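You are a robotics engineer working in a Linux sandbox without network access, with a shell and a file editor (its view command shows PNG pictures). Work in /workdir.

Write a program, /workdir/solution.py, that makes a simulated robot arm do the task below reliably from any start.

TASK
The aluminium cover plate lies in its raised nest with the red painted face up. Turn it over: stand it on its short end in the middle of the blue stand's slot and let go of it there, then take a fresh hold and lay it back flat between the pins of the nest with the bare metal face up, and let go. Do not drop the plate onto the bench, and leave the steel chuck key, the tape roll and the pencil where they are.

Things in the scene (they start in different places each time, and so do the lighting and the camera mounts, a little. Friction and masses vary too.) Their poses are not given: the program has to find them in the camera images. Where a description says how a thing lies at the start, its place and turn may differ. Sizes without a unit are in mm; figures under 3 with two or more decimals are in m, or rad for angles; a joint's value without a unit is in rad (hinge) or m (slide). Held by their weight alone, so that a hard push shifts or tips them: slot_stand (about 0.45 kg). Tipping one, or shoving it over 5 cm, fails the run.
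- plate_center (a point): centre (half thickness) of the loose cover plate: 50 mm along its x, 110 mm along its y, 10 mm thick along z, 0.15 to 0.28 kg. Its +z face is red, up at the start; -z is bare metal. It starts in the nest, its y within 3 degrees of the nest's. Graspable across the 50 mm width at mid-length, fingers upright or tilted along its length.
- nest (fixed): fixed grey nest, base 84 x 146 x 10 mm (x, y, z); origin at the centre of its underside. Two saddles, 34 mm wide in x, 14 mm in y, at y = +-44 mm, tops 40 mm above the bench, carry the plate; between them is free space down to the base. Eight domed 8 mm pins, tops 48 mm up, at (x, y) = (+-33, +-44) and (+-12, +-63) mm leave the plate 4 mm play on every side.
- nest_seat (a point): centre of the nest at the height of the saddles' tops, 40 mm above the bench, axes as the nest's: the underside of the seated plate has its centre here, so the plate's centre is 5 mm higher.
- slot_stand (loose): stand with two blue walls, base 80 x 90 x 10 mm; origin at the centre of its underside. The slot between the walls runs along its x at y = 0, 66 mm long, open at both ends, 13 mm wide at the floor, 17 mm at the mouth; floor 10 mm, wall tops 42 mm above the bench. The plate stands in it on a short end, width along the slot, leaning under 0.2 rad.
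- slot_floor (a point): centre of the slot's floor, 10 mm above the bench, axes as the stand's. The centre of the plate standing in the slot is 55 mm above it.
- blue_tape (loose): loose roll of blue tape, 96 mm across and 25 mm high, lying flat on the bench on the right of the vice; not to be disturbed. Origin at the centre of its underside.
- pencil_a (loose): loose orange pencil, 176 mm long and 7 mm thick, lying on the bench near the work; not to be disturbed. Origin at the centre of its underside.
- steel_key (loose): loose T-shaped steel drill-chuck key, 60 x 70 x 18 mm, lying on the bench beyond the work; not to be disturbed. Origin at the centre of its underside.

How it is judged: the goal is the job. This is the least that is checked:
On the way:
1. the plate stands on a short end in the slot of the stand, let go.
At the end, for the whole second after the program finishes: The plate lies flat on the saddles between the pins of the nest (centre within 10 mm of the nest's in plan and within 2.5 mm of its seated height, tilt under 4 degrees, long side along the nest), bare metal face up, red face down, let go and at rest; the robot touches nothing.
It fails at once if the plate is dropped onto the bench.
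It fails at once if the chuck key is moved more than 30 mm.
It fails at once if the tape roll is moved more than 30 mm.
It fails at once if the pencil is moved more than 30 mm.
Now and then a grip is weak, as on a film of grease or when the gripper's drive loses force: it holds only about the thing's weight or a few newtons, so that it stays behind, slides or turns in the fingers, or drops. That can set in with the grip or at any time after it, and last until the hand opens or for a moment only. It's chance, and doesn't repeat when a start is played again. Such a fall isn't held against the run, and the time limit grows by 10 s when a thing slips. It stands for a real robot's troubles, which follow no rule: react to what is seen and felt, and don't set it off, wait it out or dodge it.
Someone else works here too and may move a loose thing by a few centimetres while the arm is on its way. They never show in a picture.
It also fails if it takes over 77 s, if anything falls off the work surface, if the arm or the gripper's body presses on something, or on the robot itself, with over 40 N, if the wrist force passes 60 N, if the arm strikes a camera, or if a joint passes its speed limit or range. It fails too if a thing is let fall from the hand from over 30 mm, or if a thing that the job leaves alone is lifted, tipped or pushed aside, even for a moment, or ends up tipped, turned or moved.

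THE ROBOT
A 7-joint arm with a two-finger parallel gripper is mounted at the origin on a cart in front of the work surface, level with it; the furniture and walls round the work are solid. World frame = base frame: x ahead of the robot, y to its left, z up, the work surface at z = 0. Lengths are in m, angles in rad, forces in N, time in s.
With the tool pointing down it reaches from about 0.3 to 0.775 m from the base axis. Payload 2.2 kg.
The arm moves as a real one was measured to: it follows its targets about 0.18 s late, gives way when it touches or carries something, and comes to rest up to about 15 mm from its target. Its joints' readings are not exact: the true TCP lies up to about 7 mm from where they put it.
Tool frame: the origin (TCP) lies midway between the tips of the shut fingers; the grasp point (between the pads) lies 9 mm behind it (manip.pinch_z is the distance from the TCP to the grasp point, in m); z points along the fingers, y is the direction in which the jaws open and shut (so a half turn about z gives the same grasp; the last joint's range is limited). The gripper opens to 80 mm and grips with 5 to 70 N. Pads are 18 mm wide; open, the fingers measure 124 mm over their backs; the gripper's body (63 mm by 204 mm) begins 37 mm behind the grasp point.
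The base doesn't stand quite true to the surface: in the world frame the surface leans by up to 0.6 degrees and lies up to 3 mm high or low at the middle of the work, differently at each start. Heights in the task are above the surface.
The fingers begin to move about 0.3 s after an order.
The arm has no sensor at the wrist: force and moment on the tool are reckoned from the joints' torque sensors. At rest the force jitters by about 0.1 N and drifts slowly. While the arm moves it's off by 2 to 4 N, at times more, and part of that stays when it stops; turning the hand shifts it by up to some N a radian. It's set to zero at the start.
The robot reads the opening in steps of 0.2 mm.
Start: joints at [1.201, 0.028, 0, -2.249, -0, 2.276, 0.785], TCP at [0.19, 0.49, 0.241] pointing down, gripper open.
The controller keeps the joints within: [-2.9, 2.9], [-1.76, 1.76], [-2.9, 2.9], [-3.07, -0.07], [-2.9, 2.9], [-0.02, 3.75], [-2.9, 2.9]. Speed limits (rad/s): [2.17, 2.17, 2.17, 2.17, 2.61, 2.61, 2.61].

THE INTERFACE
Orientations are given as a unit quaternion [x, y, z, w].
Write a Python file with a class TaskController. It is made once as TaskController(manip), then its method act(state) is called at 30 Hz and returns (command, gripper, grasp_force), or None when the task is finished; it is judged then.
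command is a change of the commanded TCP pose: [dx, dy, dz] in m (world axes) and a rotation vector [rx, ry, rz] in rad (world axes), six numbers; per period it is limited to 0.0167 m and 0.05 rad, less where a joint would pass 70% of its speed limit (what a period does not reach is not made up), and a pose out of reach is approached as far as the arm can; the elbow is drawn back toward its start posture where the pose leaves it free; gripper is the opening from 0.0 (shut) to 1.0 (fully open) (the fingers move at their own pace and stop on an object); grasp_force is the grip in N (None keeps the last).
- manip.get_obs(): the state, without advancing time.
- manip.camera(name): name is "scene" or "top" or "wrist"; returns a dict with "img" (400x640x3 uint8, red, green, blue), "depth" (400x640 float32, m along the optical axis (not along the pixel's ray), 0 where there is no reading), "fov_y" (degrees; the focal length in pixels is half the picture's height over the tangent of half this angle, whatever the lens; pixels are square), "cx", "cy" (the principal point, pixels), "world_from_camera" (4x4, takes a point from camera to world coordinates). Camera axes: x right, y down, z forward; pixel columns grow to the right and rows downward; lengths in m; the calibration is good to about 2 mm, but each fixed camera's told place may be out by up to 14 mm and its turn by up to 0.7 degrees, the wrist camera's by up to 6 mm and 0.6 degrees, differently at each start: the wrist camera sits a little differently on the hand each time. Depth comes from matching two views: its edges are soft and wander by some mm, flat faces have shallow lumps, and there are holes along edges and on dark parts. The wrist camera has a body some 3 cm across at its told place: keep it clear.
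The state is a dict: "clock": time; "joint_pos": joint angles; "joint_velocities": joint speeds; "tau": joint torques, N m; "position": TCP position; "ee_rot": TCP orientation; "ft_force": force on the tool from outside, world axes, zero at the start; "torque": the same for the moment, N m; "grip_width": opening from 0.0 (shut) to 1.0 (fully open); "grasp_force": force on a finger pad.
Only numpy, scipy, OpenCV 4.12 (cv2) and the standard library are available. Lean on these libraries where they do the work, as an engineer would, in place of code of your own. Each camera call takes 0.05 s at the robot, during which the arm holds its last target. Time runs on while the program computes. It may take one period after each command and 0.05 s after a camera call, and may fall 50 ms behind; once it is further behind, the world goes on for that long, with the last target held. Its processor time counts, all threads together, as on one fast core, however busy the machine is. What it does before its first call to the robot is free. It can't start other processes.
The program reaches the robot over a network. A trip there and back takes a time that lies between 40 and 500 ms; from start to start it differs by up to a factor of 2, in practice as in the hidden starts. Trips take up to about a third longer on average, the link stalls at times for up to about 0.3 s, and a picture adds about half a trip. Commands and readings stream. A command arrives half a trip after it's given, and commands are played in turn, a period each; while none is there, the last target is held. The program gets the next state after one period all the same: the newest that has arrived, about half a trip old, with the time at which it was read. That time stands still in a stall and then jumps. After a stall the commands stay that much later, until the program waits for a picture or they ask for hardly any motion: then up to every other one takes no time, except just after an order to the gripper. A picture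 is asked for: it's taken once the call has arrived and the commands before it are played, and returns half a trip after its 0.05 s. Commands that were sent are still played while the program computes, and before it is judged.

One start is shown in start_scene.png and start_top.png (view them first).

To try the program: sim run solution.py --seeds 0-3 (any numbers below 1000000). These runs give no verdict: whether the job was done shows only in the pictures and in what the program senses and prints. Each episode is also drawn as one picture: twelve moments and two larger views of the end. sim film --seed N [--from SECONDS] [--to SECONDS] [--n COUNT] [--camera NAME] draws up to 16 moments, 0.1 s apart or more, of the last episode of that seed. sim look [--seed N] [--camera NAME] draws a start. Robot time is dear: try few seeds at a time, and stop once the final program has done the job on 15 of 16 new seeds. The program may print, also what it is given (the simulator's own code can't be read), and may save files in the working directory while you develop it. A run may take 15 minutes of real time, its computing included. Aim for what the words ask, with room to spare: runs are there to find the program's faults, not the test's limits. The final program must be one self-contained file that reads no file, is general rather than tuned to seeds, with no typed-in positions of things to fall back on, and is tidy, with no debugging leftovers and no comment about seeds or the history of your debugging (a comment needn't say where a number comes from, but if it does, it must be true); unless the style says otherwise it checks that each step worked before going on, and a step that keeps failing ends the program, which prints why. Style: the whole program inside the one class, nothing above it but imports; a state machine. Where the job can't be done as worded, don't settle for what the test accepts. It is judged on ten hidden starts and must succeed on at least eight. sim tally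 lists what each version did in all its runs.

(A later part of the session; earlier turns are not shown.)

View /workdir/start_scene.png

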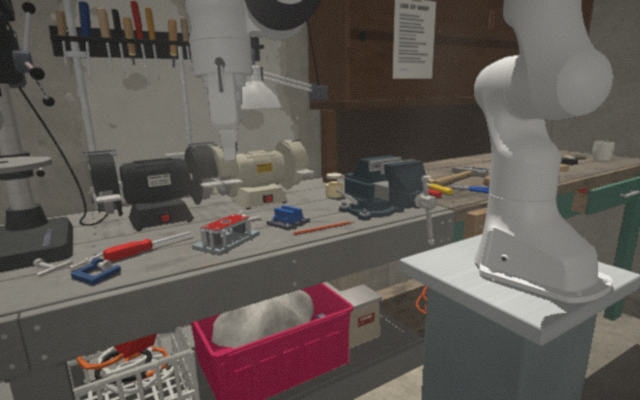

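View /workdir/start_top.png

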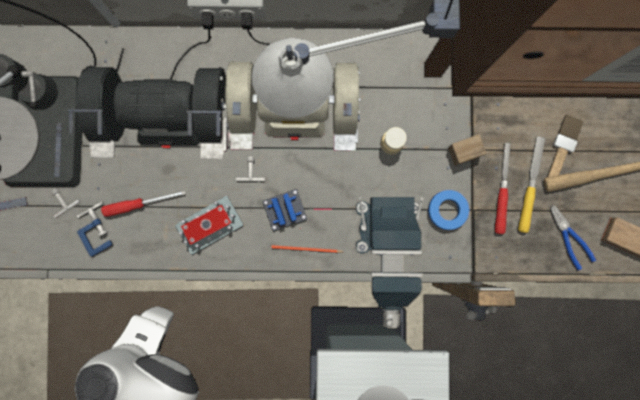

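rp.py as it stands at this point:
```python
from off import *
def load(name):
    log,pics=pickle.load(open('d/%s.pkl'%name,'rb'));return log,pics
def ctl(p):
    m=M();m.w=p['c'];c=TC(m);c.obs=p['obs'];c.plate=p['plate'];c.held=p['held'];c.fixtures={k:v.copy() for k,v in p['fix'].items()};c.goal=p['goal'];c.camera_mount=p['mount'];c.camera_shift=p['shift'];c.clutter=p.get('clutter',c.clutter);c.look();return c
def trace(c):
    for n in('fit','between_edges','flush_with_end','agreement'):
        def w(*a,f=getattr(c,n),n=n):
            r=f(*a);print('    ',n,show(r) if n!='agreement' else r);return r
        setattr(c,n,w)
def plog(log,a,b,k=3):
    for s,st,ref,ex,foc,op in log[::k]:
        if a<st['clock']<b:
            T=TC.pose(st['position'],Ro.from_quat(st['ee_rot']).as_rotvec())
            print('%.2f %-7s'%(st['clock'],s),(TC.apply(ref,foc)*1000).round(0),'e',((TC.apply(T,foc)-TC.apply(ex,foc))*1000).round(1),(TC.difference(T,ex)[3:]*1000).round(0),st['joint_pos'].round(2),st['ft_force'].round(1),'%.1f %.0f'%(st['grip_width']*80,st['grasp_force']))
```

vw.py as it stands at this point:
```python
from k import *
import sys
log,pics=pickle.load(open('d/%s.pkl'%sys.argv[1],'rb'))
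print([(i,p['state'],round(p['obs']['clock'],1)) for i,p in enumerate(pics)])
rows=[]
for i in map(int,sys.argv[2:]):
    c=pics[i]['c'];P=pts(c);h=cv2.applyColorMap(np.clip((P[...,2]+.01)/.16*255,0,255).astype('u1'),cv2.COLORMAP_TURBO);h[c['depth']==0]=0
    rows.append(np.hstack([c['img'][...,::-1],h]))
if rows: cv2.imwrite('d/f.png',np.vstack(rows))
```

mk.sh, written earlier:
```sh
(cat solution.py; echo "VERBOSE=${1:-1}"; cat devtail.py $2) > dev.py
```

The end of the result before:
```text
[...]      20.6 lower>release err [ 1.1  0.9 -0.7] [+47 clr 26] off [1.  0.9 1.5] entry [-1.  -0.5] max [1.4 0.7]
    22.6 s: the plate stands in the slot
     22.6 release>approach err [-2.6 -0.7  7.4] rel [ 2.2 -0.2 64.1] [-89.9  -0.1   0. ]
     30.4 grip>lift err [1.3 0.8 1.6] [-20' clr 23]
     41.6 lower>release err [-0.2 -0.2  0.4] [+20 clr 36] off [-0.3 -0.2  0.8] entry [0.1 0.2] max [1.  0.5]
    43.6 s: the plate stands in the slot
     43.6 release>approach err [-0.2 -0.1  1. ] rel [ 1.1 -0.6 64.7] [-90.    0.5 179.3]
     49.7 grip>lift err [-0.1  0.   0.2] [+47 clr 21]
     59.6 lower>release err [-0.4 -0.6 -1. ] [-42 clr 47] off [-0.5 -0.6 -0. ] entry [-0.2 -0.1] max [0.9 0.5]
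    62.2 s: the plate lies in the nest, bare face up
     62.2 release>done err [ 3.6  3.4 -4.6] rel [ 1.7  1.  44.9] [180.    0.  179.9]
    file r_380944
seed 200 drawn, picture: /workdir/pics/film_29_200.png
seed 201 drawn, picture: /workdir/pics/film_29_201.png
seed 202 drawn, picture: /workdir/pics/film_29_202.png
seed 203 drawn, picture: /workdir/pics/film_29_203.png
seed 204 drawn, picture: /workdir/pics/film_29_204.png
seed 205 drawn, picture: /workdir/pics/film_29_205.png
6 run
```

```bash
cd /workdir; python3 - <<'E'
from rp import *
log,pics=load('r_384309');plog(log,9.1,10.5,3);plog(log,17.9,21.5,2)
for p in pics[3:10]: print(p['state'],show(p['plate']),show(p['fix']['nest']),show(p['held']))
log,pics=load('r_372261');F=np.array([l[1]['ft_force'] for l in log]);d=np.linalg.norm(F[15:]-F[:-15],axis=1);i=d.argmax()+15;print(log[i][0],log[i][1]['clock'],d.max())
E
python3 vw.py r_384309 5 6 7 >/dev/null
```

View /workdir/d/f.png

View /workdir/pics/film_29_204.png

```text
9.12 grip    [510. 267.  41.] e [ 1.8 -0.1  0.9] [ 2. -4.  3.] [ 0.09  0.61  0.25 -2.07  1.06  2.46 -1.6 ] [ 0.5 -1.7  1.1] 53.6 0
9.22 lift    [510. 267.  41.] e [1.7 0.  0.8] [ 3. -4.  2.] [ 0.08  0.61  0.26 -2.07  1.05  2.46 -1.6 ] [-0.1 -1.   0.9] 49.2 60
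9.31 lift    [510. 267.  44.] e [ 1.8 -0.   0.7] [ 3. -3.  2.] [ 0.08  0.61  0.26 -2.07  1.05  2.46 -1.59] [-0.5 -1.4  1.6] 49.2 60
9.43 lift    [510. 267.  51.] e [ 1.8  0.  -0.2] [ 3. -2.  2.] [ 0.07  0.61  0.27 -2.07  1.05  2.46 -1.59] [-0.1 -1.6  1.3] 49.7 7
9.53 lift    [510. 267.  62.] e [1.8 0.2 0.1] [ 3. -1.  1.] [ 0.07  0.61  0.28 -2.07  1.04  2.46 -1.59] [ 0.4 -1.4  1.1] 49.7 6
9.63 lift    [510. 267.  74.] e [ 1.8  0.3 -0. ] [ 3. -1.  1.] [ 0.06  0.61  0.28 -2.07  1.04  2.47 -1.59] [ 1.1 -1.9  0.6] 49.7 6
9.72 lift    [510. 267.  86.] e [ 1.7  0.5 -0.2] [3. 0. 1.] [ 0.06  0.61  0.28 -2.07  1.04  2.47 -1.58] [ 1.1 -0.9  1.4] 49.7 6
9.83 lift    [510. 267.  97.] e [2.  1.1 0.5] [3. 2. 1.] [ 0.06  0.61  0.29 -2.07  1.03  2.47 -1.58] [-0.6 -2.2  0.8] 49.7 6
9.93 lift    [510. 267. 108.] e [3.6 2.  0.4] [ 2.  0. -0.] [ 0.05  0.61  0.3  -2.07  1.02  2.47 -1.56] [-3.5 -1.4 -2.7] 49.7 6
10.03 lift    [510. 267. 116.] e [ 4.2  4.  -1.1] [3. 2. 2.] [ 0.05  0.59  0.3  -2.07  1.01  2.46 -1.54] [-5.8 -1.1 -0.9] 49.0 6
10.12 lost    [510. 267. 117.] e [7.5 5.3 0.1] [ 3. -4. -1.] [ 0.05  0.56  0.3  -2.08  1.    2.45 -1.53] [-0.9 -0.9  2.2] 32.3 0
10.22 lost    [510. 267. 117.] e [11.8  6.1 -0.9] [  5. -11.  -6.] [ 0.04  0.54  0.3  -2.08  1.    2.44 -1.51] [1.1 0.1 0.9] 14.1 0
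10.32 lost    [510. 267. 117.] e [14.3  6.3 -1.8] [  8. -14.  -8.] [ 0.04  0.51  0.31 -2.08  0.99  2.43 -1.49] [-0.3  0.1  1.2] 1.9 0
10.32 lost    [510. 267. 117.] e [14.3  6.3 -1.8] [  8. -14.  -8.] [ 0.04  0.51  0.31 -2.08  0.99  2.43 -1.49] [-0.3  0.1  1.2] 1.9 0
17.91 grip    [514. 268.  41.] e [1.7 0.6 0.4] [ 3.  1. -2.] [-0.05  0.65  0.4  -2.06  0.93  2.5  -1.54] [-0.9 -0.5  1. ] 80.0 0
17.91 grip    [514. 268.  41.] e [1.7 0.6 0.4] [ 3.  1. -2.] [-0.05  0.65  0.4  -2.06  0.93  2.5  -1.54] [-0.9 -0.5  1. ] 80.0 0
17.91 grip    [514. 268.  41.] e [1.7 0.6 0.4] [ 3.  1. -2.] [-0.05  0.65  0.4  -2.06  0.93  2.5  -1.54] [-0.9 -0.5  1. ] 80.0 0
18.17 grip    [514. 268.  41.] e [1.9 0.9 0.4] [ 4.  0. -3.] [-0.05  0.65  0.4  -2.06  0.93  2.5  -1.54] [-0.5 -1.8  0.7] 64.5 0
18.22 grip    [514. 268.  41.] e [1.9 0.9 0.4] [ 4.  0. -3.] [-0.05  0.65  0.4  -2.06  0.93  2.5  -1.54] [-0.4 -1.6  0.9] 59.4 0
18.29 grip    [514. 268.  41.] e [1.9 0.8 0.4] [ 5.  0. -3.] [-0.05  0.65  0.4  -2.06  0.93  2.5  -1.54] [-6.8 -5.3  3.1] 52.1 5
18.37 lift    [514. 268.  41.] e [0.6 0.7 0.1] [ 6.  3. -2.] [-0.05  0.65  0.4  -2.06  0.93  2.5  -1.54] [-1.1 -1.1  2.7] 49.2 60
18.43 lift    [514. 268.  42.] e [0.6 0.7 0.1] [ 6.  3. -2.] [-0.06  0.65  0.4  -2.06  0.93  2.5  -1.54] [-1.6 -1.8  1.5] 49.2 60
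18.50 lift    [514. 268.  46.] e [ 0.6  0.7 -0.1] [ 7.  3. -2.] [-0.06  0.65  0.4  -2.06  0.93  2.5  -1.54] [-1.4 -2.   1.4] 49.2 60
18.57 lift    [514. 268.  51.] e [0.6 0.7 0.1] [ 7.  3. -2.] [-0.06  0.65  0.4  -2.06  0.93  2.5  -1.54] [-1.4 -2.1  1.3] 49.2 60
18.63 lift    [514. 268.  58.] e [ 0.6  0.8 -0.1] [ 7.  3. -3.] [-0.06  0.65  0.4  -2.06  0.93  2.5  -1.54] [-1.3 -2.1  1.2] 49.2 60
18.70 lift    [514. 268.  66.] e [ 0.6  0.8 -0.1] [ 7.  3. -3.] [-0.06  0.65  0.4  -2.06  0.93  2.5  -1.54] [-1.3 -2.4  1.6] 49.2 60
18.77 lift    [514. 268.  74.] e [ 0.6  0.8 -0. ] [ 8.  3. -3.] [-0.06  0.65  0.4  -2.06  0.93  2.5  -1.54] [-1.4 -2.4  1.3] 49.2 60
18.83 lift    [514. 268.  82.] e [ 0.6  0.8 -0. ] [ 8.  4. -3.] [-0.06  0.65  0.41 -2.06  0.93  2.5  -1.54] [-1.4 -2.2  0.9] 49.2 60
18.90 lift    [514. 268.  89.] e [0.6 0.8 0. ] [ 8.  4. -3.] [-0.06  0.65  0.41 -2.06  0.93  2.5  -1.54] [-1.6 -2.4 -0.5] 49.2 60
18.97 bumped  [514. 268.  97.] e [0.6 0.8 0.1] [ 9.  4. -3.] [-0.06  0.65  0.41 -2.06  0.93  2.5  -1.54] [-2.2 -2.4 -1.4] 49.2 60
19.03 bumped  [514. 268.  97.] e [ 0.6  1.  -0.5] [ 9.  4. -3.] [-0.06  0.65  0.41 -2.06  0.93  2.5  -1.54] [-3. -3. -2.] 49.2 60
19.10 bumped  [514. 268.  94.] e [ 0.6  1.5 -1.8] [10.  3. -3.] [-0.06  0.65  0.41 -2.06  0.93  2.5  -1.54] [-3.6 -3.3 -2. ] 49.2 60
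19.17 bumped  [514. 268.  88.] e [ 0.6  2.  -3.4] [11.  1. -2.] [-0.06  0.64  0.41 -2.06  0.93  2.5  -1.54] [-3.  -1.9 -2.8] 49.2 60
19.23 bumped  [513. 268.  81.] e [ 0.9  2.4 -5.1] [12. -3.  0.] [-0.06  0.64  0.41 -2.07  0.93  2.5  -1.54] [-1.5 -0.7 -4.2] 49.2 60
19.30 bumped  [513. 268.  71.] e [ 4.3  3.1 -3.5] [ 14. -15.   2.] [-0.07  0.62  0.42 -2.07  0.93  2.5  -1.54] [-1.2  1.  -3.6] 49.2 60
19.37 bumped  [512. 267.  62.] e [ 7.7  3.7 -1. ] [ 18. -24.   2.] [-0.07  0.61  0.42 -2.07  0.93  2.49 -1.54] [-1.1 -1.  -2.4] 49.2 60
19.43 bumped  [512. 267.  53.] e [10.6  4.2  1.7] [ 21. -31.   1.] [-0.07  0.59  0.42 -2.07  0.93  2.48 -1.53] [-1.9  0.2 -1.4] 49.2 60
19.50 bumped  [511. 267.  44.] e [12.4  4.4 -1.4] [ 23. -37.   1.] [-0.07  0.57  0.42 -2.07  0.93  2.47 -1.52] [-0.1 -0.9  0.3] 49.2 60
19.57 bumped  [511. 267.  37.] e [12.8  4.2 -0. ] [ 22. -40.   1.] [-0.07  0.56  0.42 -2.07  0.93  2.47 -1.52] [-0.1  1.4 -1. ] 49.2 60
19.63 bumped  [511. 267.  33.] e [12.   3.9 -1.6] [ 20. -40.   2.] [-0.07  0.56  0.42 -2.08  0.93  2.47 -1.52] [ 0.4  0.4 -0.5] 49.2 60
19.69 bumped  [511. 267.  32.] e [ 9.8  3.6 -1.5] [ 19. -35.   2.] [-0.07  0.56  0.42 -2.08  0.93  2.47 -1.52] [ 1.6  0.7 -0.4] 49.2 60
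19.77 bumped  [511. 267.  32.] e [ 6.5  2.8 -0.7] [ 17. -25.   2.] [-0.07  0.56  0.42 -2.09  0.93  2.47 -1.52] [ 0.   0.6 -0.7] 49.2 60
19.83 bumped  [511. 267.  32.] e [ 3.9  1.9 -0.4] [ 13. -17.  -2.] [-0.07  0.57  0.42 -2.09  0.93  2.48 -1.52] [-0.9 -0.   0.2] 49.2 60
19.90 bumped  [511. 267.  32.] e [ 1.4  0.8 -1. ] [ 8. -9. -5.] [-0.07  0.59  0.42 -2.09  0.93  2.49 -1.52] [1.1 1.3 1.1] 49.2 60
19.95 bumped  [511. 267.  32.] e [-0.3  0.  -0.2] [ 4. -4. -6.] [-0.07  0.6   0.42 -2.09  0.93  2.5  -1.53] [1.6 0.9 0.5] 49.2 60
20.03 bumped  [511. 267.  32.] e [-3.5 -1.2  0.9] [-1.  4. -6.] [-0.07  0.63  0.42 -2.09  0.93  2.52 -1.54] [-0.4 -0.8 -0.7] 49.2 60
20.09 lift    [511. 267.  32.] e [-4.3 -1.8 -0.3] [ 1.  6. -6.] [-0.07  0.64  0.42 -2.09  0.93  2.52 -1.54] [0.6 0.8 1. ] 49.2 60
20.17 lift    [511. 267.  32.] e [-4.2 -1.9 -0.4] [ 2.  6. -6.] [-0.08  0.64  0.42 -2.09  0.93  2.52 -1.54] [-0.2 -0.5  6.8] 49.2 60
20.23 lift    [511. 267.  34.] e [-4.2 -1.9 -0.4] [ 2.  6. -6.] [-0.08  0.64  0.42 -2.09  0.93  2.52 -1.54] [-0.2 -1.   6.7] 49.2 60
20.29 lift    [511. 267.  39.] e [-4.1 -1.9  1.5] [ 2.  6. -6.] [-0.08  0.64  0.42 -2.09  0.93  2.52 -1.54] [-0.2 -0.8  6.9] 49.2 60
20.37 lift    [511. 267.  45.] e [-4.  -1.8  4.2] [ 2.  6. -6.] [-0.08  0.64  0.42 -2.09  0.93  2.52 -1.54] [-0.4 -1.   6.9] 49.2 60
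20.43 lift    [511. 267.  53.] e [-3.8 -1.8  4.5] [ 2.  6. -6.] [-0.08  0.64  0.42 -2.09  0.93  2.52 -1.54] [-0.3 -0.9  6.9] 49.2 60
20.49 lift    [511. 267.  61.] e [-3.8 -1.7  0.4] [ 2.  6. -6.] [-0.08  0.64  0.42 -2.09  0.93  2.52 -1.54] [-0.4 -0.8  6.9] 49.2 60
20.57 lift    [511. 267.  69.] e [-3.8 -1.8  0.3] [ 2.  6. -6.] [-0.08  0.64  0.42 -2.09  0.93  2.52 -1.54] [-0.4 -0.7  6.9] 49.2 60
20.63 lift    [511. 267.  76.] e [-3.8 -1.7  0.4] [ 2.  5. -6.] [-0.08  0.64  0.42 -2.09  0.93  2.52 -1.54] [-0.4 -0.7  7. ] 49.2 60
20.70 lift    [511. 267.  84.] e [-3.8 -1.7  0.4] [ 2.  6. -6.] [-0.08  0.64  0.42 -2.09  0.93  2.52 -1.54] [-0.4 -1.1  6.9] 49.2 60
20.77 lift    [511. 267.  92.] e [-3.8 -1.7  0.4] [ 2.  5. -6.] [-0.08  0.64  0.42 -2.09  0.93  2.52 -1.54] [-0.2 -1.1  4.6] 49.2 60
20.82 lift    [511. 267.  99.] e [-3.7 -1.7  0.5] [ 2.  5. -6.] [-0.08  0.64  0.42 -2.09  0.93  2.52 -1.54] [ 0.1 -0.5  1.2] 49.2 60
20.90 lift    [511. 267. 105.] e [-3.6 -1.5  0.8] [ 2.  5. -6.] [-0.08  0.64  0.42 -2.09  0.93  2.52 -1.54] [ 0.7 -0.2 -1.7] 49.2 60
20.95 lift    [511. 267. 108.] e [-3.2 -1.3 -0.7] [ 2.  3. -5.] [-0.08  0.63  0.42 -2.09  0.93  2.52 -1.54] [ 0.2  0.2 -2.2] 49.2 60
21.02 lift    [511. 267. 109.] e [-1.4 -0.7  0.2] [ 2. -4. -4.] [-0.08  0.63  0.42 -2.09  0.93  2.52 -1.54] [ 1.3 -1.8 -1.7] 49.2 60
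21.10 lift    [511. 267. 110.] e [0.9 0.3 0.5] [  5. -13.  -1.] [-0.08  0.61  0.42 -2.09  0.93  2.51 -1.54] [-0.6 -0.2 -3.6] 49.2 60
21.15 lift    [511. 267. 110.] e [ 2.6  1.1 -0.6] [  8. -17.   0.] [-0.08  0.6   0.43 -2.09  0.93  2.51 -1.54] [ 2.5  0.8 -2.9] 49.2 60
21.23 lift    [511. 267. 110.] e [ 5.6  2.5 -0.6] [ 12. -22.   1.] [-0.08  0.58  0.43 -2.09  0.93  2.49 -1.53] [ 0.2  1.  -1.9] 49.2 60
21.30 lift    [511. 267. 110.] e [7.7 3.4 0.9] [ 15. -25.   1.] [-0.08  0.56  0.43 -2.09  0.93  2.48 -1.52] [ 1.3  0.8 -2.4] 49.2 60
approach [521.3 271.9  53.4] rot [-0.8 -1.9 10. ] [522.8 271.5   8.4] rot [-0.8 -1.9 10. ] None
search [514.2 275.9  65.9] rot [-1.  -0.2 10.8] [508.7 272.2   2.4] rot [-1.1 -0.3 11.6] None
approach [517.8 275.8  51.8] rot [-0.6 -0.8 11.9] [514.9 274.6   6.9] rot [-0.6 -1.1 11.9] None
lift [506.3 268.8  46.9] rot [-1.3 -0.2 11.9] [509.4 272.5   2.4] rot [-1.1 -0.5 12.2] [ 6.9 -0.  -2.3] rot [136.7   0.   90. ]
carry [517.8 277.  107.9] rot [-0.6 -2.3 12.3] [509.4 272.5   2.4] rot [-1.1 -0.5 12.2] [ 9.1  0.  -1.3] rot [136.9   0.   90. ]
align [445.2 473.8 147.5] rot [-89.1  -1.9  11.2] [513.9 281.3  10.4] rot [-1.1 -0.5 12.2] [ 9.7 -0.  -1. ] rot [137.   0.  90.]
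release [456.9 442.7  73.8] rot [-90.5  -0.6  13.6] [513.9 281.3  10.4] rot [-1.1 -0.5 12.2] None
grip 18.4667 15.193152742706792
```

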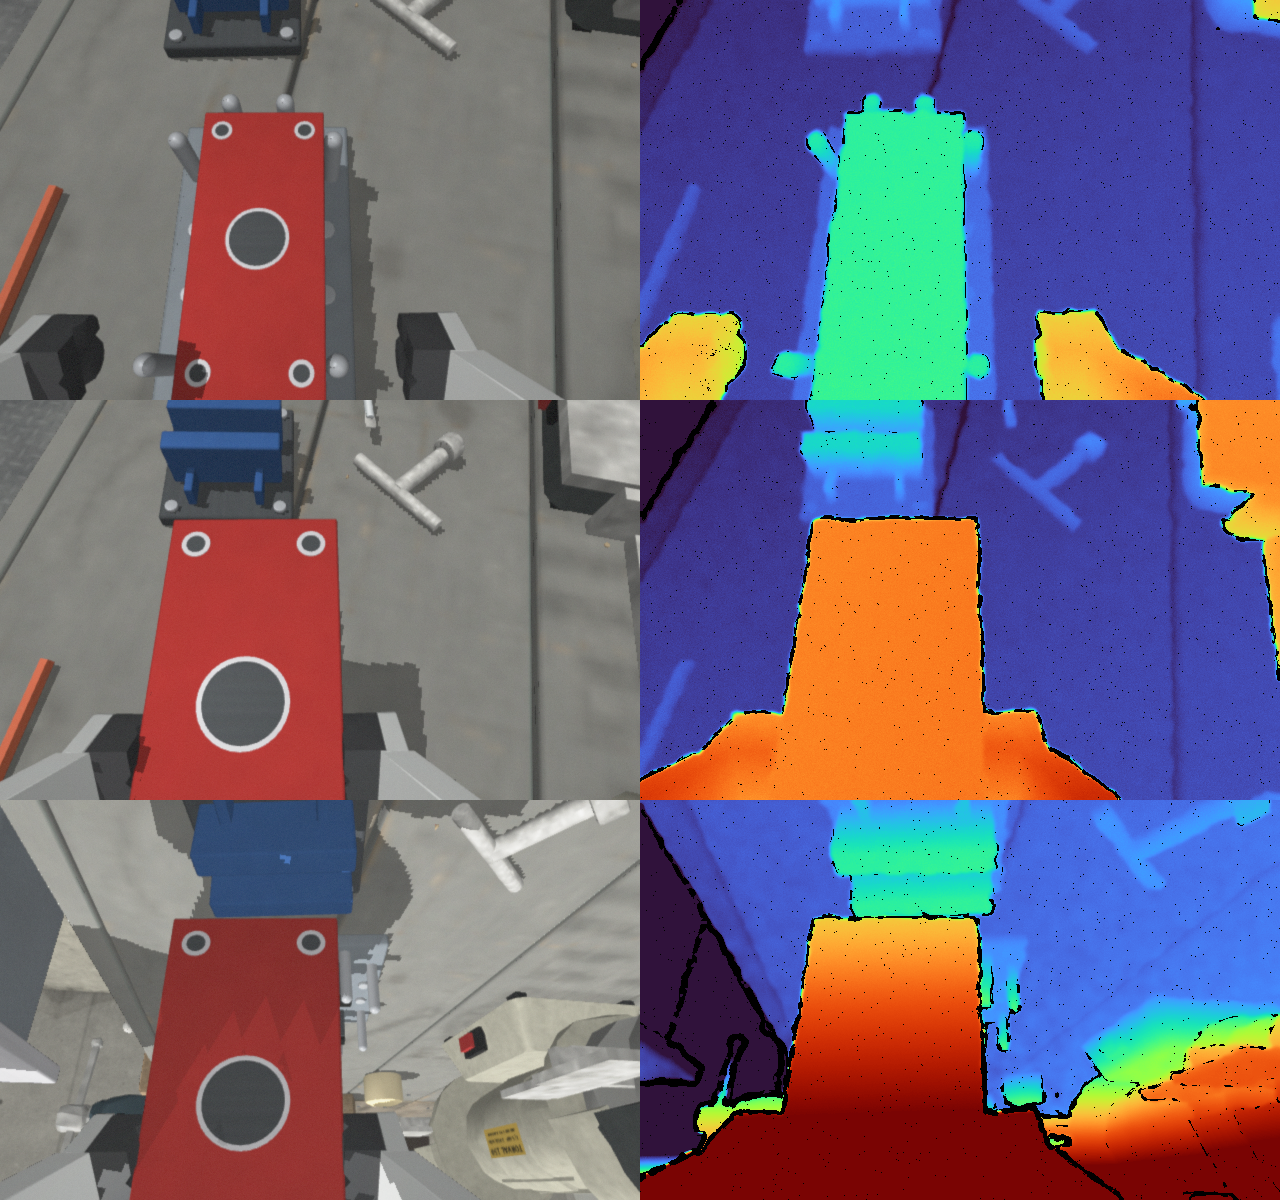

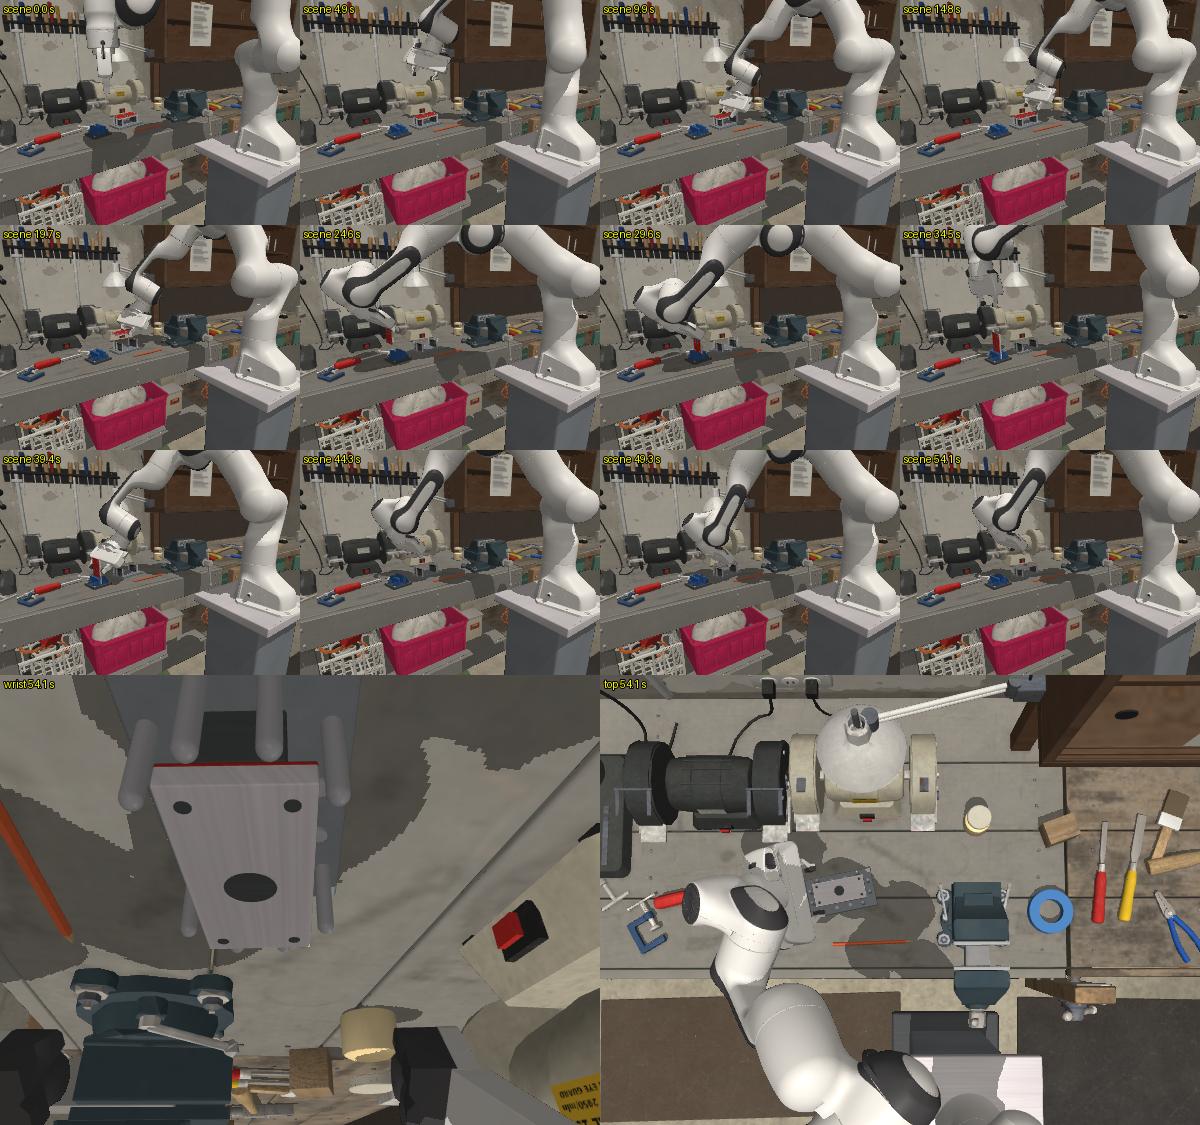

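```bash
cd /workdir && cat -n solution.py | sed -n 1,420p
```

```bash
cd /workdir && cat -n solution.py | sed -n 420,800p
```

```bash
cd /workdir && cat -n solution.py | sed -n 800,1200p; cat devtail.py mk.sh ed.py; sim tally | tail -30
```

```text
     1	import itertools
     2	from collections import deque
     3	
     4	import cv2
     5	import numpy as np
     6	from scipy.spatial.transform import Rotation
     7	from scipy.stats import siegelslopes
     8	
     9	
    10	class TaskController:
    11	    """Turns the cover plate over by way of the slot stand.
    12	
    13	    The plate is held across its width with the fingers slanted along its length, so a quarter
    14	    turn of the hand stands it in the slot and, after a fresh hold from the bare side, a second
    15	    quarter turn lays it down. The holds are chosen for the room they leave round the hand. Before
    16	    each precise move the wrist camera measures both the plate and its destination, with the hand
    17	    already turned as it will be at the contact.
    18	
    19	    Each `state_*` method is a generator that yields once per control period and returns the name
    20	    of the next state. Poses are 4x4 matrices; the plate's +z is always its red face.
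    21	    """
    22	
    23	    DT = 1 / 30
    24	    UP = np.array([0.0, 0.0, 1.0])
    25	    PLATE_HALF = np.array([0.025, 0.055, 0.005])
    26	    SEATED = {"nest": 0.045, "stand": 0.065}  # height of the plate's centre in each fixture
    27	    ENTRY = {"nest": 0.008, "stand": 0.032}   # how far the plate goes in below the pins or walls
    28	    # Solid blocks (centre, half size) that no ray of a camera may pass through.
    29	    SOLIDS = {"plate": [((0, 0, 0), PLATE_HALF)],
    30	              "nest": [((0, y, 0.025), (0.017, 0.007, 0.015)) for y in (-0.044, 0.044)],
    31	              "stand": [((0, y, 0.026), (0.033, 0.006, 0.016)) for y in (-0.0135, 0.0135)]}
    32	    # Holds: degrees between the fingers and the plate's length, and distance from its middle.
    33	    HOLDS = ((47, 0.010), (43, 0.012), (43, 0.019), (37, 0.017), (52, 0.008), (58, 0.008),
    34	             (20, 0.032), (8, 0.038), (90, 0.0), (90, 0.015), (90, 0.030))
    35	    GRIP_FORCE = 60.0
    36	    CARRY_HEIGHT = 0.125                      # of the plate's centre: it can turn freely there
    37	    BUMP = 13.0                               # a change of force that means an unplanned contact
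    38	    MAX_TRIES = 4
    39	
    40	    def __init__(self, manip):
    41	        self.manip = manip
    42	        self.models = self.build_models()
    43	        self.outlines = {name: self.outline(name) for name in self.models}
    44	        self.seats = self.build_seats()
    45	        self.fixtures = {}         # poses of the nest and the stand
    46	        self.clutter = np.zeros((0, 3))  # points on everything else
    47	        self.plate = None          # pose of the plate when last seen
    48	        self.held = None           # pose of the plate in the tool frame, while it is held
    49	        self.grasp = None          # pose of the tool in the plate's frame
    50	        self.goal = None           # the fixture the plate is on its way to
    51	        self.seat = None           # the pose the plate is to have in that fixture's frame
    52	        self.cost_to_go = {}       # for each way of resting, the cost of the rest of the job
    53	        self.planned = None        # the way of resting that the present hold was chosen for
    54	        self.blocked = []          # tool poses on the way to which the hand met something
    55	        self.station_costs = {}
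    56	        self.around = {}           # for each fixture, its own surface and the other obstacles
    57	        self.has_stood = False
    58	        self.tries = {}
    59	
    60	        self.camera_mount = None   # told pose of the wrist camera in the tool frame
    61	        self.camera_shift = np.zeros(3)
    62	        self.view = None
    63	        self.top_points = None
    64	
    65	        self.obs = None
    66	        self.ref = None            # wanted pose of the tool
    67	        self.sent = None
    68	        self.expected = None
    69	        self.trail = None
    70	        self.corrections = None
    71	        self.focus = np.zeros(3)   # point of the tool frame that the servo keeps on its path
    72	        self.yielding = False      # true while the height is left uncorrected, near a contact
    73	        self.push = np.zeros(3)    # change of the outside force over the last second
    74	        self.opening = 1.0
    75	
    76	        self.state = "locate"
    77	        self.routine = self.state_locate()
    78	
    79	    def act(self, state):
    80	        self.obs = state
    81	        if self.ref is None:
    82	            self.reset_servo()
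    83	        while self.state not in ("done", "failed"):
    84	            try:
    85	                next(self.routine)
    86	                return self.servo(), self.opening, self.GRIP_FORCE
    87	            except StopIteration as end:
    88	                self.state = end.value
    89	                if self.state not in ("done", "failed"):
    90	                    self.routine = getattr(self, "state_" + self.state)()
    91	        return None
    92	
    93	    # ------------------------------------------------------------------ states
    94	
    95	    def state_locate(self):
    96	        """Calibrate the wrist camera and find the work roughly with the top camera."""
    97	        if not self.calibrate_camera() or not self.find_from_top():
    98	            yield from self.pause(0.3)
    99	            return self.retry("locate", "the fingers, the plate or the stand can't be made out")
   100	        return "survey"
   101	
   102	    def state_survey(self):
   103	        """Measure the plate, both fixtures and what stands round them from above."""
   104	        rough = self.fixtures["nest"][:3, 3]
   105	        places = np.array([pose[:2, 3] for pose in self.fixtures.values()])
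   106	        yield from self.move(self.overhead([places[:, 0].min() + 0.03, places[:, 1].mean()], 0.40, np.pi / 2))
   107	        yield from self.settle(0.015, 0.6)
   108	        self.look()
   109	        plate = self.find_lying_plate(rough)
   110	        if plate is None:
   111	            return self.retry("survey", "the plate isn't where the top camera saw it")
   112	        nest = plate @ self.pose(-self.SEATED["nest"] * self.UP)
   113	        shift = nest[:3, 3] - rough
   114	        self.fixtures = {"nest": nest, "stand": self.moved(self.fixtures["stand"], shift)}
   115	        self.top_points[:, :2] += shift[:2]
   116	        self.plate = plate
   117	        if not self.refind_fixture("stand", plate):
   118	            return self.retry("survey", "the stand can't be made out")
   119	        self.fixtures["nest"] = nest
   120	        self.map_clutter()
   121	        return "approach"
   122	
   123	    def state_approach(self):
   124	        """Choose a hold, bring the hand near it and measure the plate again from there."""
   125	        self.grasp = self.choose_grasp()
   126	        if self.grasp is None:
   127	            return self.retry("search", "the plate lies where the hand can't get at it")
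   128	        tool = self.plate @ self.grasp
   129	        way = itertools.chain(self.travel(self.stand_off(tool, 0.05)), self.settle(0.005, 0.8))
   130	        if not (yield from self.guarded(way)):
   131	            return "bumped"
   132	        self.look()
   133	        before, plate = self.plate, self.refind_plate()
   134	        if plate is None:
   135	            return self.retry("search", "the plate isn't where it was")
   136	        self.plate = plate
   137	        if np.linalg.norm((plate - before)[:3] * [0.05, 0.05, 0.05, 1.0]) > 0.02:
   138	            self.refind_fixture("stand", plate)
   139	            return self.retry("approach", "the plate has moved")
   140	        self.shift_scene((plate - before)[:3, 3])
   141	        nest = self.fit_fixture("nest", self.fixtures["nest"], plate)
   142	        if nest is not None:
   143	            self.fixtures["nest"] = nest
   144	        return "grip"
   145	
   146	    def state_grip(self):
   147	        """Put the fingers either side of the plate and shut them."""
   148	        way = itertools.chain(self.move(self.plate @ self.grasp, speed=0.07), self.settle(0.002, 1.0))
   149	        if not (yield from self.guarded(way)):
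   150	            return "bumped"
   151	        self.opening = 0.0
   152	        yield from self.wait_for(lambda: self.obs["grasp_force"] > 0.5 * self.GRIP_FORCE, 1.6)
   153	        if not self.holding() or self.obs["grasp_force"] < 0.25 * self.GRIP_FORCE:
   154	            yield from self.withdraw(0.05)
   155	            return self.retry("approach", "the fingers didn't get a firm hold across the plate")
   156	        self.held = self.squared_to_jaws(np.linalg.inv(self.tool()) @ self.plate)
   157	        return "lift"
   158	
   159	    def state_lift(self):
   160	        """Raise the plate clear of the fixtures, see how it is held and choose where it goes."""
   161	        upward = self.plate[:3, 1] / self.plate[2, 1] if self.is_standing(self.plate) else self.UP
   162	        rise = max(self.CARRY_HEIGHT - self.plate[2, 3], 0.0)
   163	        way = itertools.chain(self.move(self.moved(self.ref, upward * rise), speed=0.12), self.pause(0.2))
   164	        if not (yield from self.guarded(way)):
   165	            return "bumped"
   166	        self.look()
   167	        if self.measure_held() is None:
   168	            way = itertools.chain(self.move(self.moved(self.ref, 0.03 * self.UP), speed=0.12), self.pause(0.3))
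   169	            if not (yield from self.guarded(way)):
   170	                return "bumped"
   171	            self.plate = self.ref @ self.held
   172	            return self.retry("lift", "the plate can't be made out in the fingers")
   173	        if self.plate[2, 3] < self.CARRY_HEIGHT - 0.035:
   174	            return self.retry("lift", "the plate hangs low")
   175	        if not self.choose_destination():
   176	            return self.fail("the plate is held so that it can't be put down")
   177	        return "carry"
   178	
   179	    def state_carry(self):
   180	        """Take the plate to where both it and its destination are in view, and measure them."""
   181	        way = itertools.chain(self.travel(self.viewing_pose()), self.settle(0.01, 0.7))
   182	        if not (yield from self.guarded(way)):
   183	            return "bumped"
   184	        self.look()
   185	        slip = self.measure_held()
   186	        if slip is None or slip > 0.008:
   187	            return self.retry("lift", "the plate has slipped in the fingers")
   188	        before = self.fixtures[self.goal]
   189	        if not self.refind_fixture(self.goal, self.plate):
   190	            return self.retry("find_fixture", f"the {self.goal} isn't where it was")
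   191	        if np.linalg.norm(self.fixtures[self.goal][:3, 3] - before[:3, 3]) > 0.015:
   192	            self.plan_ahead()
   193	            if not self.choose_destination() or self.angle_between(self.placing_pose(0.0), self.ref) > 0.6:
   194	                return self.retry("lift", "the stand has been moved")
   195	        return "align"
   196	
   197	    def state_find_fixture(self):
   198	        """Look for the destination from higher up, with the plate still in the hand."""
   199	        tool = self.moved(self.backed_off(self.viewing_pose(), 0.04), 0.08 * self.UP)
   200	        if not (yield from self.guarded(itertools.chain(self.travel(tool), self.settle(0.01, 0.7)))):
   201	            return "bumped"
   202	        self.look()
   203	        if not self.refind_fixture(self.goal, self.view["tool"] @ self.held):
   204	            return self.retry("find_fixture", f"the {self.goal} can't be found")
   205	        return "carry"
   206	
   207	    def state_align(self):
   208	        """Hover just above the fixture and measure plate and fixture once more."""
   209	        tool = self.placing_pose(self.ENTRY[self.goal] + 0.014)
   210	        above = self.moved(tool, self.UP * max(self.ref[2, 3] - tool[2, 3], 0.0))
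   211	        # Coming straight down takes up the joints' slack before the plate goes in.
   212	        way = itertools.chain(self.move(above, speed=0.15), self.move(tool, speed=0.1), self.settle(0.003, 0.9))
   213	        if not (yield from self.guarded(way)):
   214	            return "bumped"
   215	        self.look()
   216	        slip = self.measure_held()
   217	        if slip is None or slip > 0.005:
   218	            return self.retry("lift", "the plate has slipped in the fingers")
   219	        before = self.fixtures[self.goal]
   220	        pose = self.fit_fixture(self.goal, before, self.plate, wide=False)
   221	        if pose is not None:
   222	            self.fixtures[self.goal] = pose
   223	        elif self.agreement(self.goal, before, unseen=1.0) < 0.7:
   224	            return self.retry("lift", f"the {self.goal} isn't where it was")
   225	        return "lower"
   226	
   227	    def state_lower(self):
   228	        """Lower the plate until the fixture carries it."""
   229	        tool = self.placing_pose(self.ENTRY[self.goal] + 0.006)
   230	        way = itertools.chain(self.move(tool, speed=0.04), self.settle(0.0013, 1.5))
   231	        if not (yield from self.guarded(way)):
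   232	            return "bumped"
   233	        seated = self.placing_pose(0.0)
   234	        forces = deque([self.obs["ft_force"][2]] * 20, maxlen=20)
   235	        self.yielding = True
   236	        for _ in itertools.chain(self.move(self.placing_pose(-0.008), speed=0.03), self.pause(0.7)):
   237	            forces.append(self.obs["ft_force"][2])
   238	            gap = self.offset_at_focus(self.tool(), seated)[2]
   239	            if forces[-1] - forces[0] > (3.0 if gap < 0.002 else 8.0) or gap < -0.001:
   240	                break
   241	            yield
   242	        self.stop()
   243	        yield from self.pause(0.3)
   244	        self.plate = self.tool() @ self.held
   245	        if self.holding() and self.offset_at_focus(self.tool(), seated)[2] > 0.004:
   246	            self.yielding = False
   247	            return self.retry("lift", f"the plate caught on the {self.goal}")
   248	        return "release"
   249	
   250	    def state_release(self):
   251	        """Let go, draw back and see whether the plate is as it should be."""
   252	        yield from self.withdraw(0.06 if self.goal == "stand" else 0.08)
   253	        self.look()
   254	        plate = self.refind_plate()
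   255	        if plate is None:
   256	            return self.retry("search", f"the plate isn't where it was put in the {self.goal}")
   257	        self.plate = plate
   258	        if not self.refind_fixture(self.goal, plate) and self.goal == "nest":
   259	            return self.retry("search", "the nest can't be made out round the plate")
   260	        return self.assess()
   261	
   262	    def state_bumped(self):
   263	        """A move was cut short: by the loss of the plate, or by a contact that is then eased."""
   264	        if self.held is not None and not self.holding():
   265	            return "lost"
   266	        yield from self.move(self.moved(self.trail[0], 0.01 * self.push / np.linalg.norm(self.push)), speed=0.15)
   267	        yield from self.pause(0.3)
   268	        if self.held is None:
   269	            self.blocked.append(self.plate @ self.grasp)
   270	            yield from self.move(self.moved(self.ref, self.UP * max(0.14 - self.ref[2, 3], 0.0)), speed=0.12)
   271	            return self.retry("approach", "the hand has met something")
   272	        self.plate = self.tool() @ self.held
   273	        return self.retry("lift", "the hand or the plate has met something")
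   274	
   275	    def state_lost(self):
   276	        """The plate has left the fingers."""
   277	        self.plate, self.held = self.tool() @ self.held, None
   278	        self.opening = 1.0
   279	        yield from self.pause(0.4)
   280	        return self.retry("search", "the plate has slipped out of the fingers")
   281	
   282	    def state_search(self):
   283	        """Look down on the work, first where the plate last was, to find it in whatever pose."""
   284	        self.focus = np.zeros(3)
   285	        yield from self.move(self.moved(self.ref, self.UP * max(0.15 - self.ref[2, 3], 0.0)))
   286	        nest, stand = (self.fixtures[name][:3, 3] for name in ("nest", "stand"))
   287	        for spot, height in ((self.plate[:3, 3], 0.22), ((nest + stand) / 2, 0.38), (stand, 0.25)):
   288	            options = [self.overhead(spot[:2] + offset, height, heading) for offset, heading in
   289	                       (([-0.02, 0.03], 0.5), ([-0.07, 0.03], 0.5), ([-0.09, 0.0], 1.4))]
   290	            yield from self.travel(min(options, key=lambda pose: self.discomfort([pose], self.clutter, 0.05)))
   291	            yield from self.settle(0.015, 0.6)
   292	            self.look()
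   293	            plate = self.find_lying_plate(spot)
   294	            for name in self.fixtures:
   295	                self.refind_fixture(name, plate)
   296	            if plate is None:
   297	                plate = self.find_lying_plate(spot)
   298	            if plate is None:
   299	                plate = self.find_standing_plate()
   300	            if plate is not None:
   301	                self.plate = plate
   302	                return self.assess()
   303	        return self.fail("the plate can't be found")
   304	
   305	    # --------------------------------------------------------------- decisions
   306	
   307	    def retry(self, state, why):
   308	        self.tries[why] = self.tries.get(why, 0) + 1
   309	        if self.tries[why] >= self.MAX_TRIES:
   310	            return self.fail(f"{why}, {self.MAX_TRIES} times over")
   311	        print(f"{self.obs['clock']:.1f} s: {why}; going on with '{state}'")
   312	        return state
   313	
   314	    def fail(self, why):
   315	        print(f"{self.obs['clock']:.1f} s: giving up: {why}")
   316	        return "failed"
   317	
   318	    def assess(self):
   319	        """The next state, given where the free plate has been seen."""
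   320	        in_stand = np.linalg.inv(self.fixtures["stand"]) @ self.plate
   321	        foot = in_stand[:3, 3] - np.sign(in_stand[2, 1]) * self.PLATE_HALF[1] * in_stand[:3, 1]
   322	        if self.is_standing(in_stand) and np.all(abs(foot - [0, 0, 0.01]) < [0.008, 0.005, 0.005]):
   323	            self.has_stood = True
   324	            print(f"{self.obs['clock']:.1f} s: the plate stands in the slot")
   325	            return "approach"
   326	        in_nest = np.linalg.inv(self.fixtures["nest"]) @ self.plate
   327	        off = in_nest[:3, 3] - self.UP * self.SEATED["nest"]
   328	        flat_and_bare = in_nest[2, 2] < -np.cos(np.radians(2.5))
   329	        between_pins = abs(in_nest[0, 1]) < 0.12 and np.all(abs(off) < [0.006, 0.007, 0.002])
   330	        if self.has_stood and flat_and_bare and between_pins:
   331	            print(f"{self.obs['clock']:.1f} s: the plate lies in the nest, bare face up")
   332	            return "done"
   333	        return self.retry("approach", "the plate needs another hold")
   334	
   335	    def holding(self):
   336	        return abs(self.obs["grip_width"] * 0.08 - 2 * self.PLATE_HALF[0]) < 0.004
   337	
   338	    @staticmethod
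   339	    def is_standing(plate):
   340	        return abs(plate[2, 1]) > 0.9
   341	
   342	    # ---------------------------------------------------------------- planning
   343	
   344	    def plan_ahead(self):
   345	        """For each way of resting in a fixture, the least cost of finishing the job from there."""
   346	        self.station_costs = {}
   347	        self.around = {name: (self.surface(name), self.obstacles(name)) for name in self.fixtures}
   348	        legs = {}
   349	        for rest, goal, seat in self.seats:
   350	            if rest not in legs:
   351	                legs[rest] = list(self.legs(self.fixtures[goal] @ seat, *self.around[goal]))
   352	        to_go = dict.fromkeys(legs, np.inf)
   353	        to_go["nest", -1] = 0.0
   354	        for rest in [rest for rest in legs if rest != ("nest", -1)] * 3:
   355	            to_go[rest] = min((cost + to_go[end] for cost, _, end in legs[rest]), default=np.inf)
   356	        if not self.has_stood:
   357	            for rest in (("nest", -1), ("nest", 1)):
   358	                to_go[rest] = min((cost + to_go[end] for cost, _, end in legs[rest] if end[0] == "stand"),
   359	                                  default=np.inf)
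   360	        self.cost_to_go = to_go
   361	
   362	    def choose_grasp(self):
   363	        """The hold that begins the cheapest way of finishing the job, or None."""
   364	        self.plan_ahead()
   365	        nearest = min(self.fixtures, key=lambda name: np.linalg.norm((self.fixtures[name] - self.plate)[:2, 3]))
   366	        near, far = self.around[nearest]
   367	        if self.plate[2, 3] < self.fixtures[nearest][2, 3] + 0.04:
   368	            near = np.vstack([near, self.ground_round_plate()])
   369	        options = [(cost + self.cost_to_go[end], grasp, end) for cost, grasp, end in self.legs(self.plate, near, far)]
   370	        cost, grasp, self.planned = min(options, key=lambda option: option[0], default=(np.inf, None, None))
   371	        return grasp if np.isfinite(cost) else None
   372	
   373	    def choose_destination(self):
   374	        """Set the fixture, and the plate's pose in it, that suit the present hold; false if none."""
   375	        options = [((cost + self.cost_to_go[rest]) * (0.3 if rest == self.planned else 1.0), goal, seat)
   376	                   for cost, rest, goal, seat in self.placements(self.held)]
   377	        if not options:
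   378	            return False
   379	        _, self.goal, self.seat = min(options, key=lambda option: option[0])
   380	        self.focus = self.apply(self.held, -self.seat[2, :3] * [0, self.PLATE_HALF[1], 0])
   381	        return True
   382	
   383	    def legs(self, plate, near, far):
   384	        """Every (cost, hold, way of resting afterwards) of picking the plate up and putting it down."""
   385	        if self.is_standing(plate):
   386	            sides = [(np.sign(plate[2, 1]), face) for face in (-1, 1)]
   387	        else:
   388	            sides = [(end, np.sign(plate[2, 2])) for end in (-1, 1)]
   389	        for (end, face), (degrees, shift), jaw in itertools.product(sides, self.HOLDS, (-1, 1)):
   390	            for raised in (0.0, 0.003, 0.007, 0.011):
   391	                grasp = self.grasp_pose(end, face, jaw, np.radians(degrees), shift, raised)
   392	                pick = self.station_cost(plate @ grasp, near, far)
   393	                if np.isfinite(pick):
   394	                    edge_on = abs(self.apply(grasp, self.camera_mount[:3, 3] + self.camera_shift)[2]) < 0.011
   395	                    pick += 1.0 + 30 * raised + 3 * abs(shift - 0.01) + 0.002 * abs(degrees - 47) + 0.4 * edge_on
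   396	                    for cost, rest, _, _ in self.placements(np.linalg.inv(grasp)):
   397	                        yield pick + cost, grasp, rest
   398	                    if self.clearance(plate @ grasp, near) > 0.002:
   399	                        break
   400	
   401	    def placements(self, held):
   402	        """Every (cost, way of resting, fixture, pose in it) open to a plate held like this."""
   403	        grasp = np.linalg.inv(held)
   404	        for rest, goal, seat in self.seats:
   405	            tool = self.fixtures[goal] @ seat @ grasp
   406	            cost = self.station_cost(tool, *self.around[goal])
   407	            if np.isfinite(cost):
   408	                hides_slot = goal == "stand" and tool[2, 0] > 0
   409	                yield cost + 0.3 * hides_slot, rest, goal, seat
   410	
   411	    def station_cost(self, tool, near, far):
   412	        """How awkward a tool pose is; infinite if it touches `near` points or the wrist can't do it."""
   413	        if -tool[2, 2] < np.cos(np.radians(63)):
   414	            return np.inf
   415	        heading = self.swing_and_heading(tool)[1]
   416	        last_joint = np.arctan2(tool[1, 3], tool[0, 3]) - np.pi / 4 - heading - 1.2 * tool[1, 2]  # roughly
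   417	        if abs(last_joint) > 2.65:
   418	            return np.inf
   419	        key = (np.round(tool[:3], 4).tobytes(), len(near))
   420	        if key not in self.station_costs:
```

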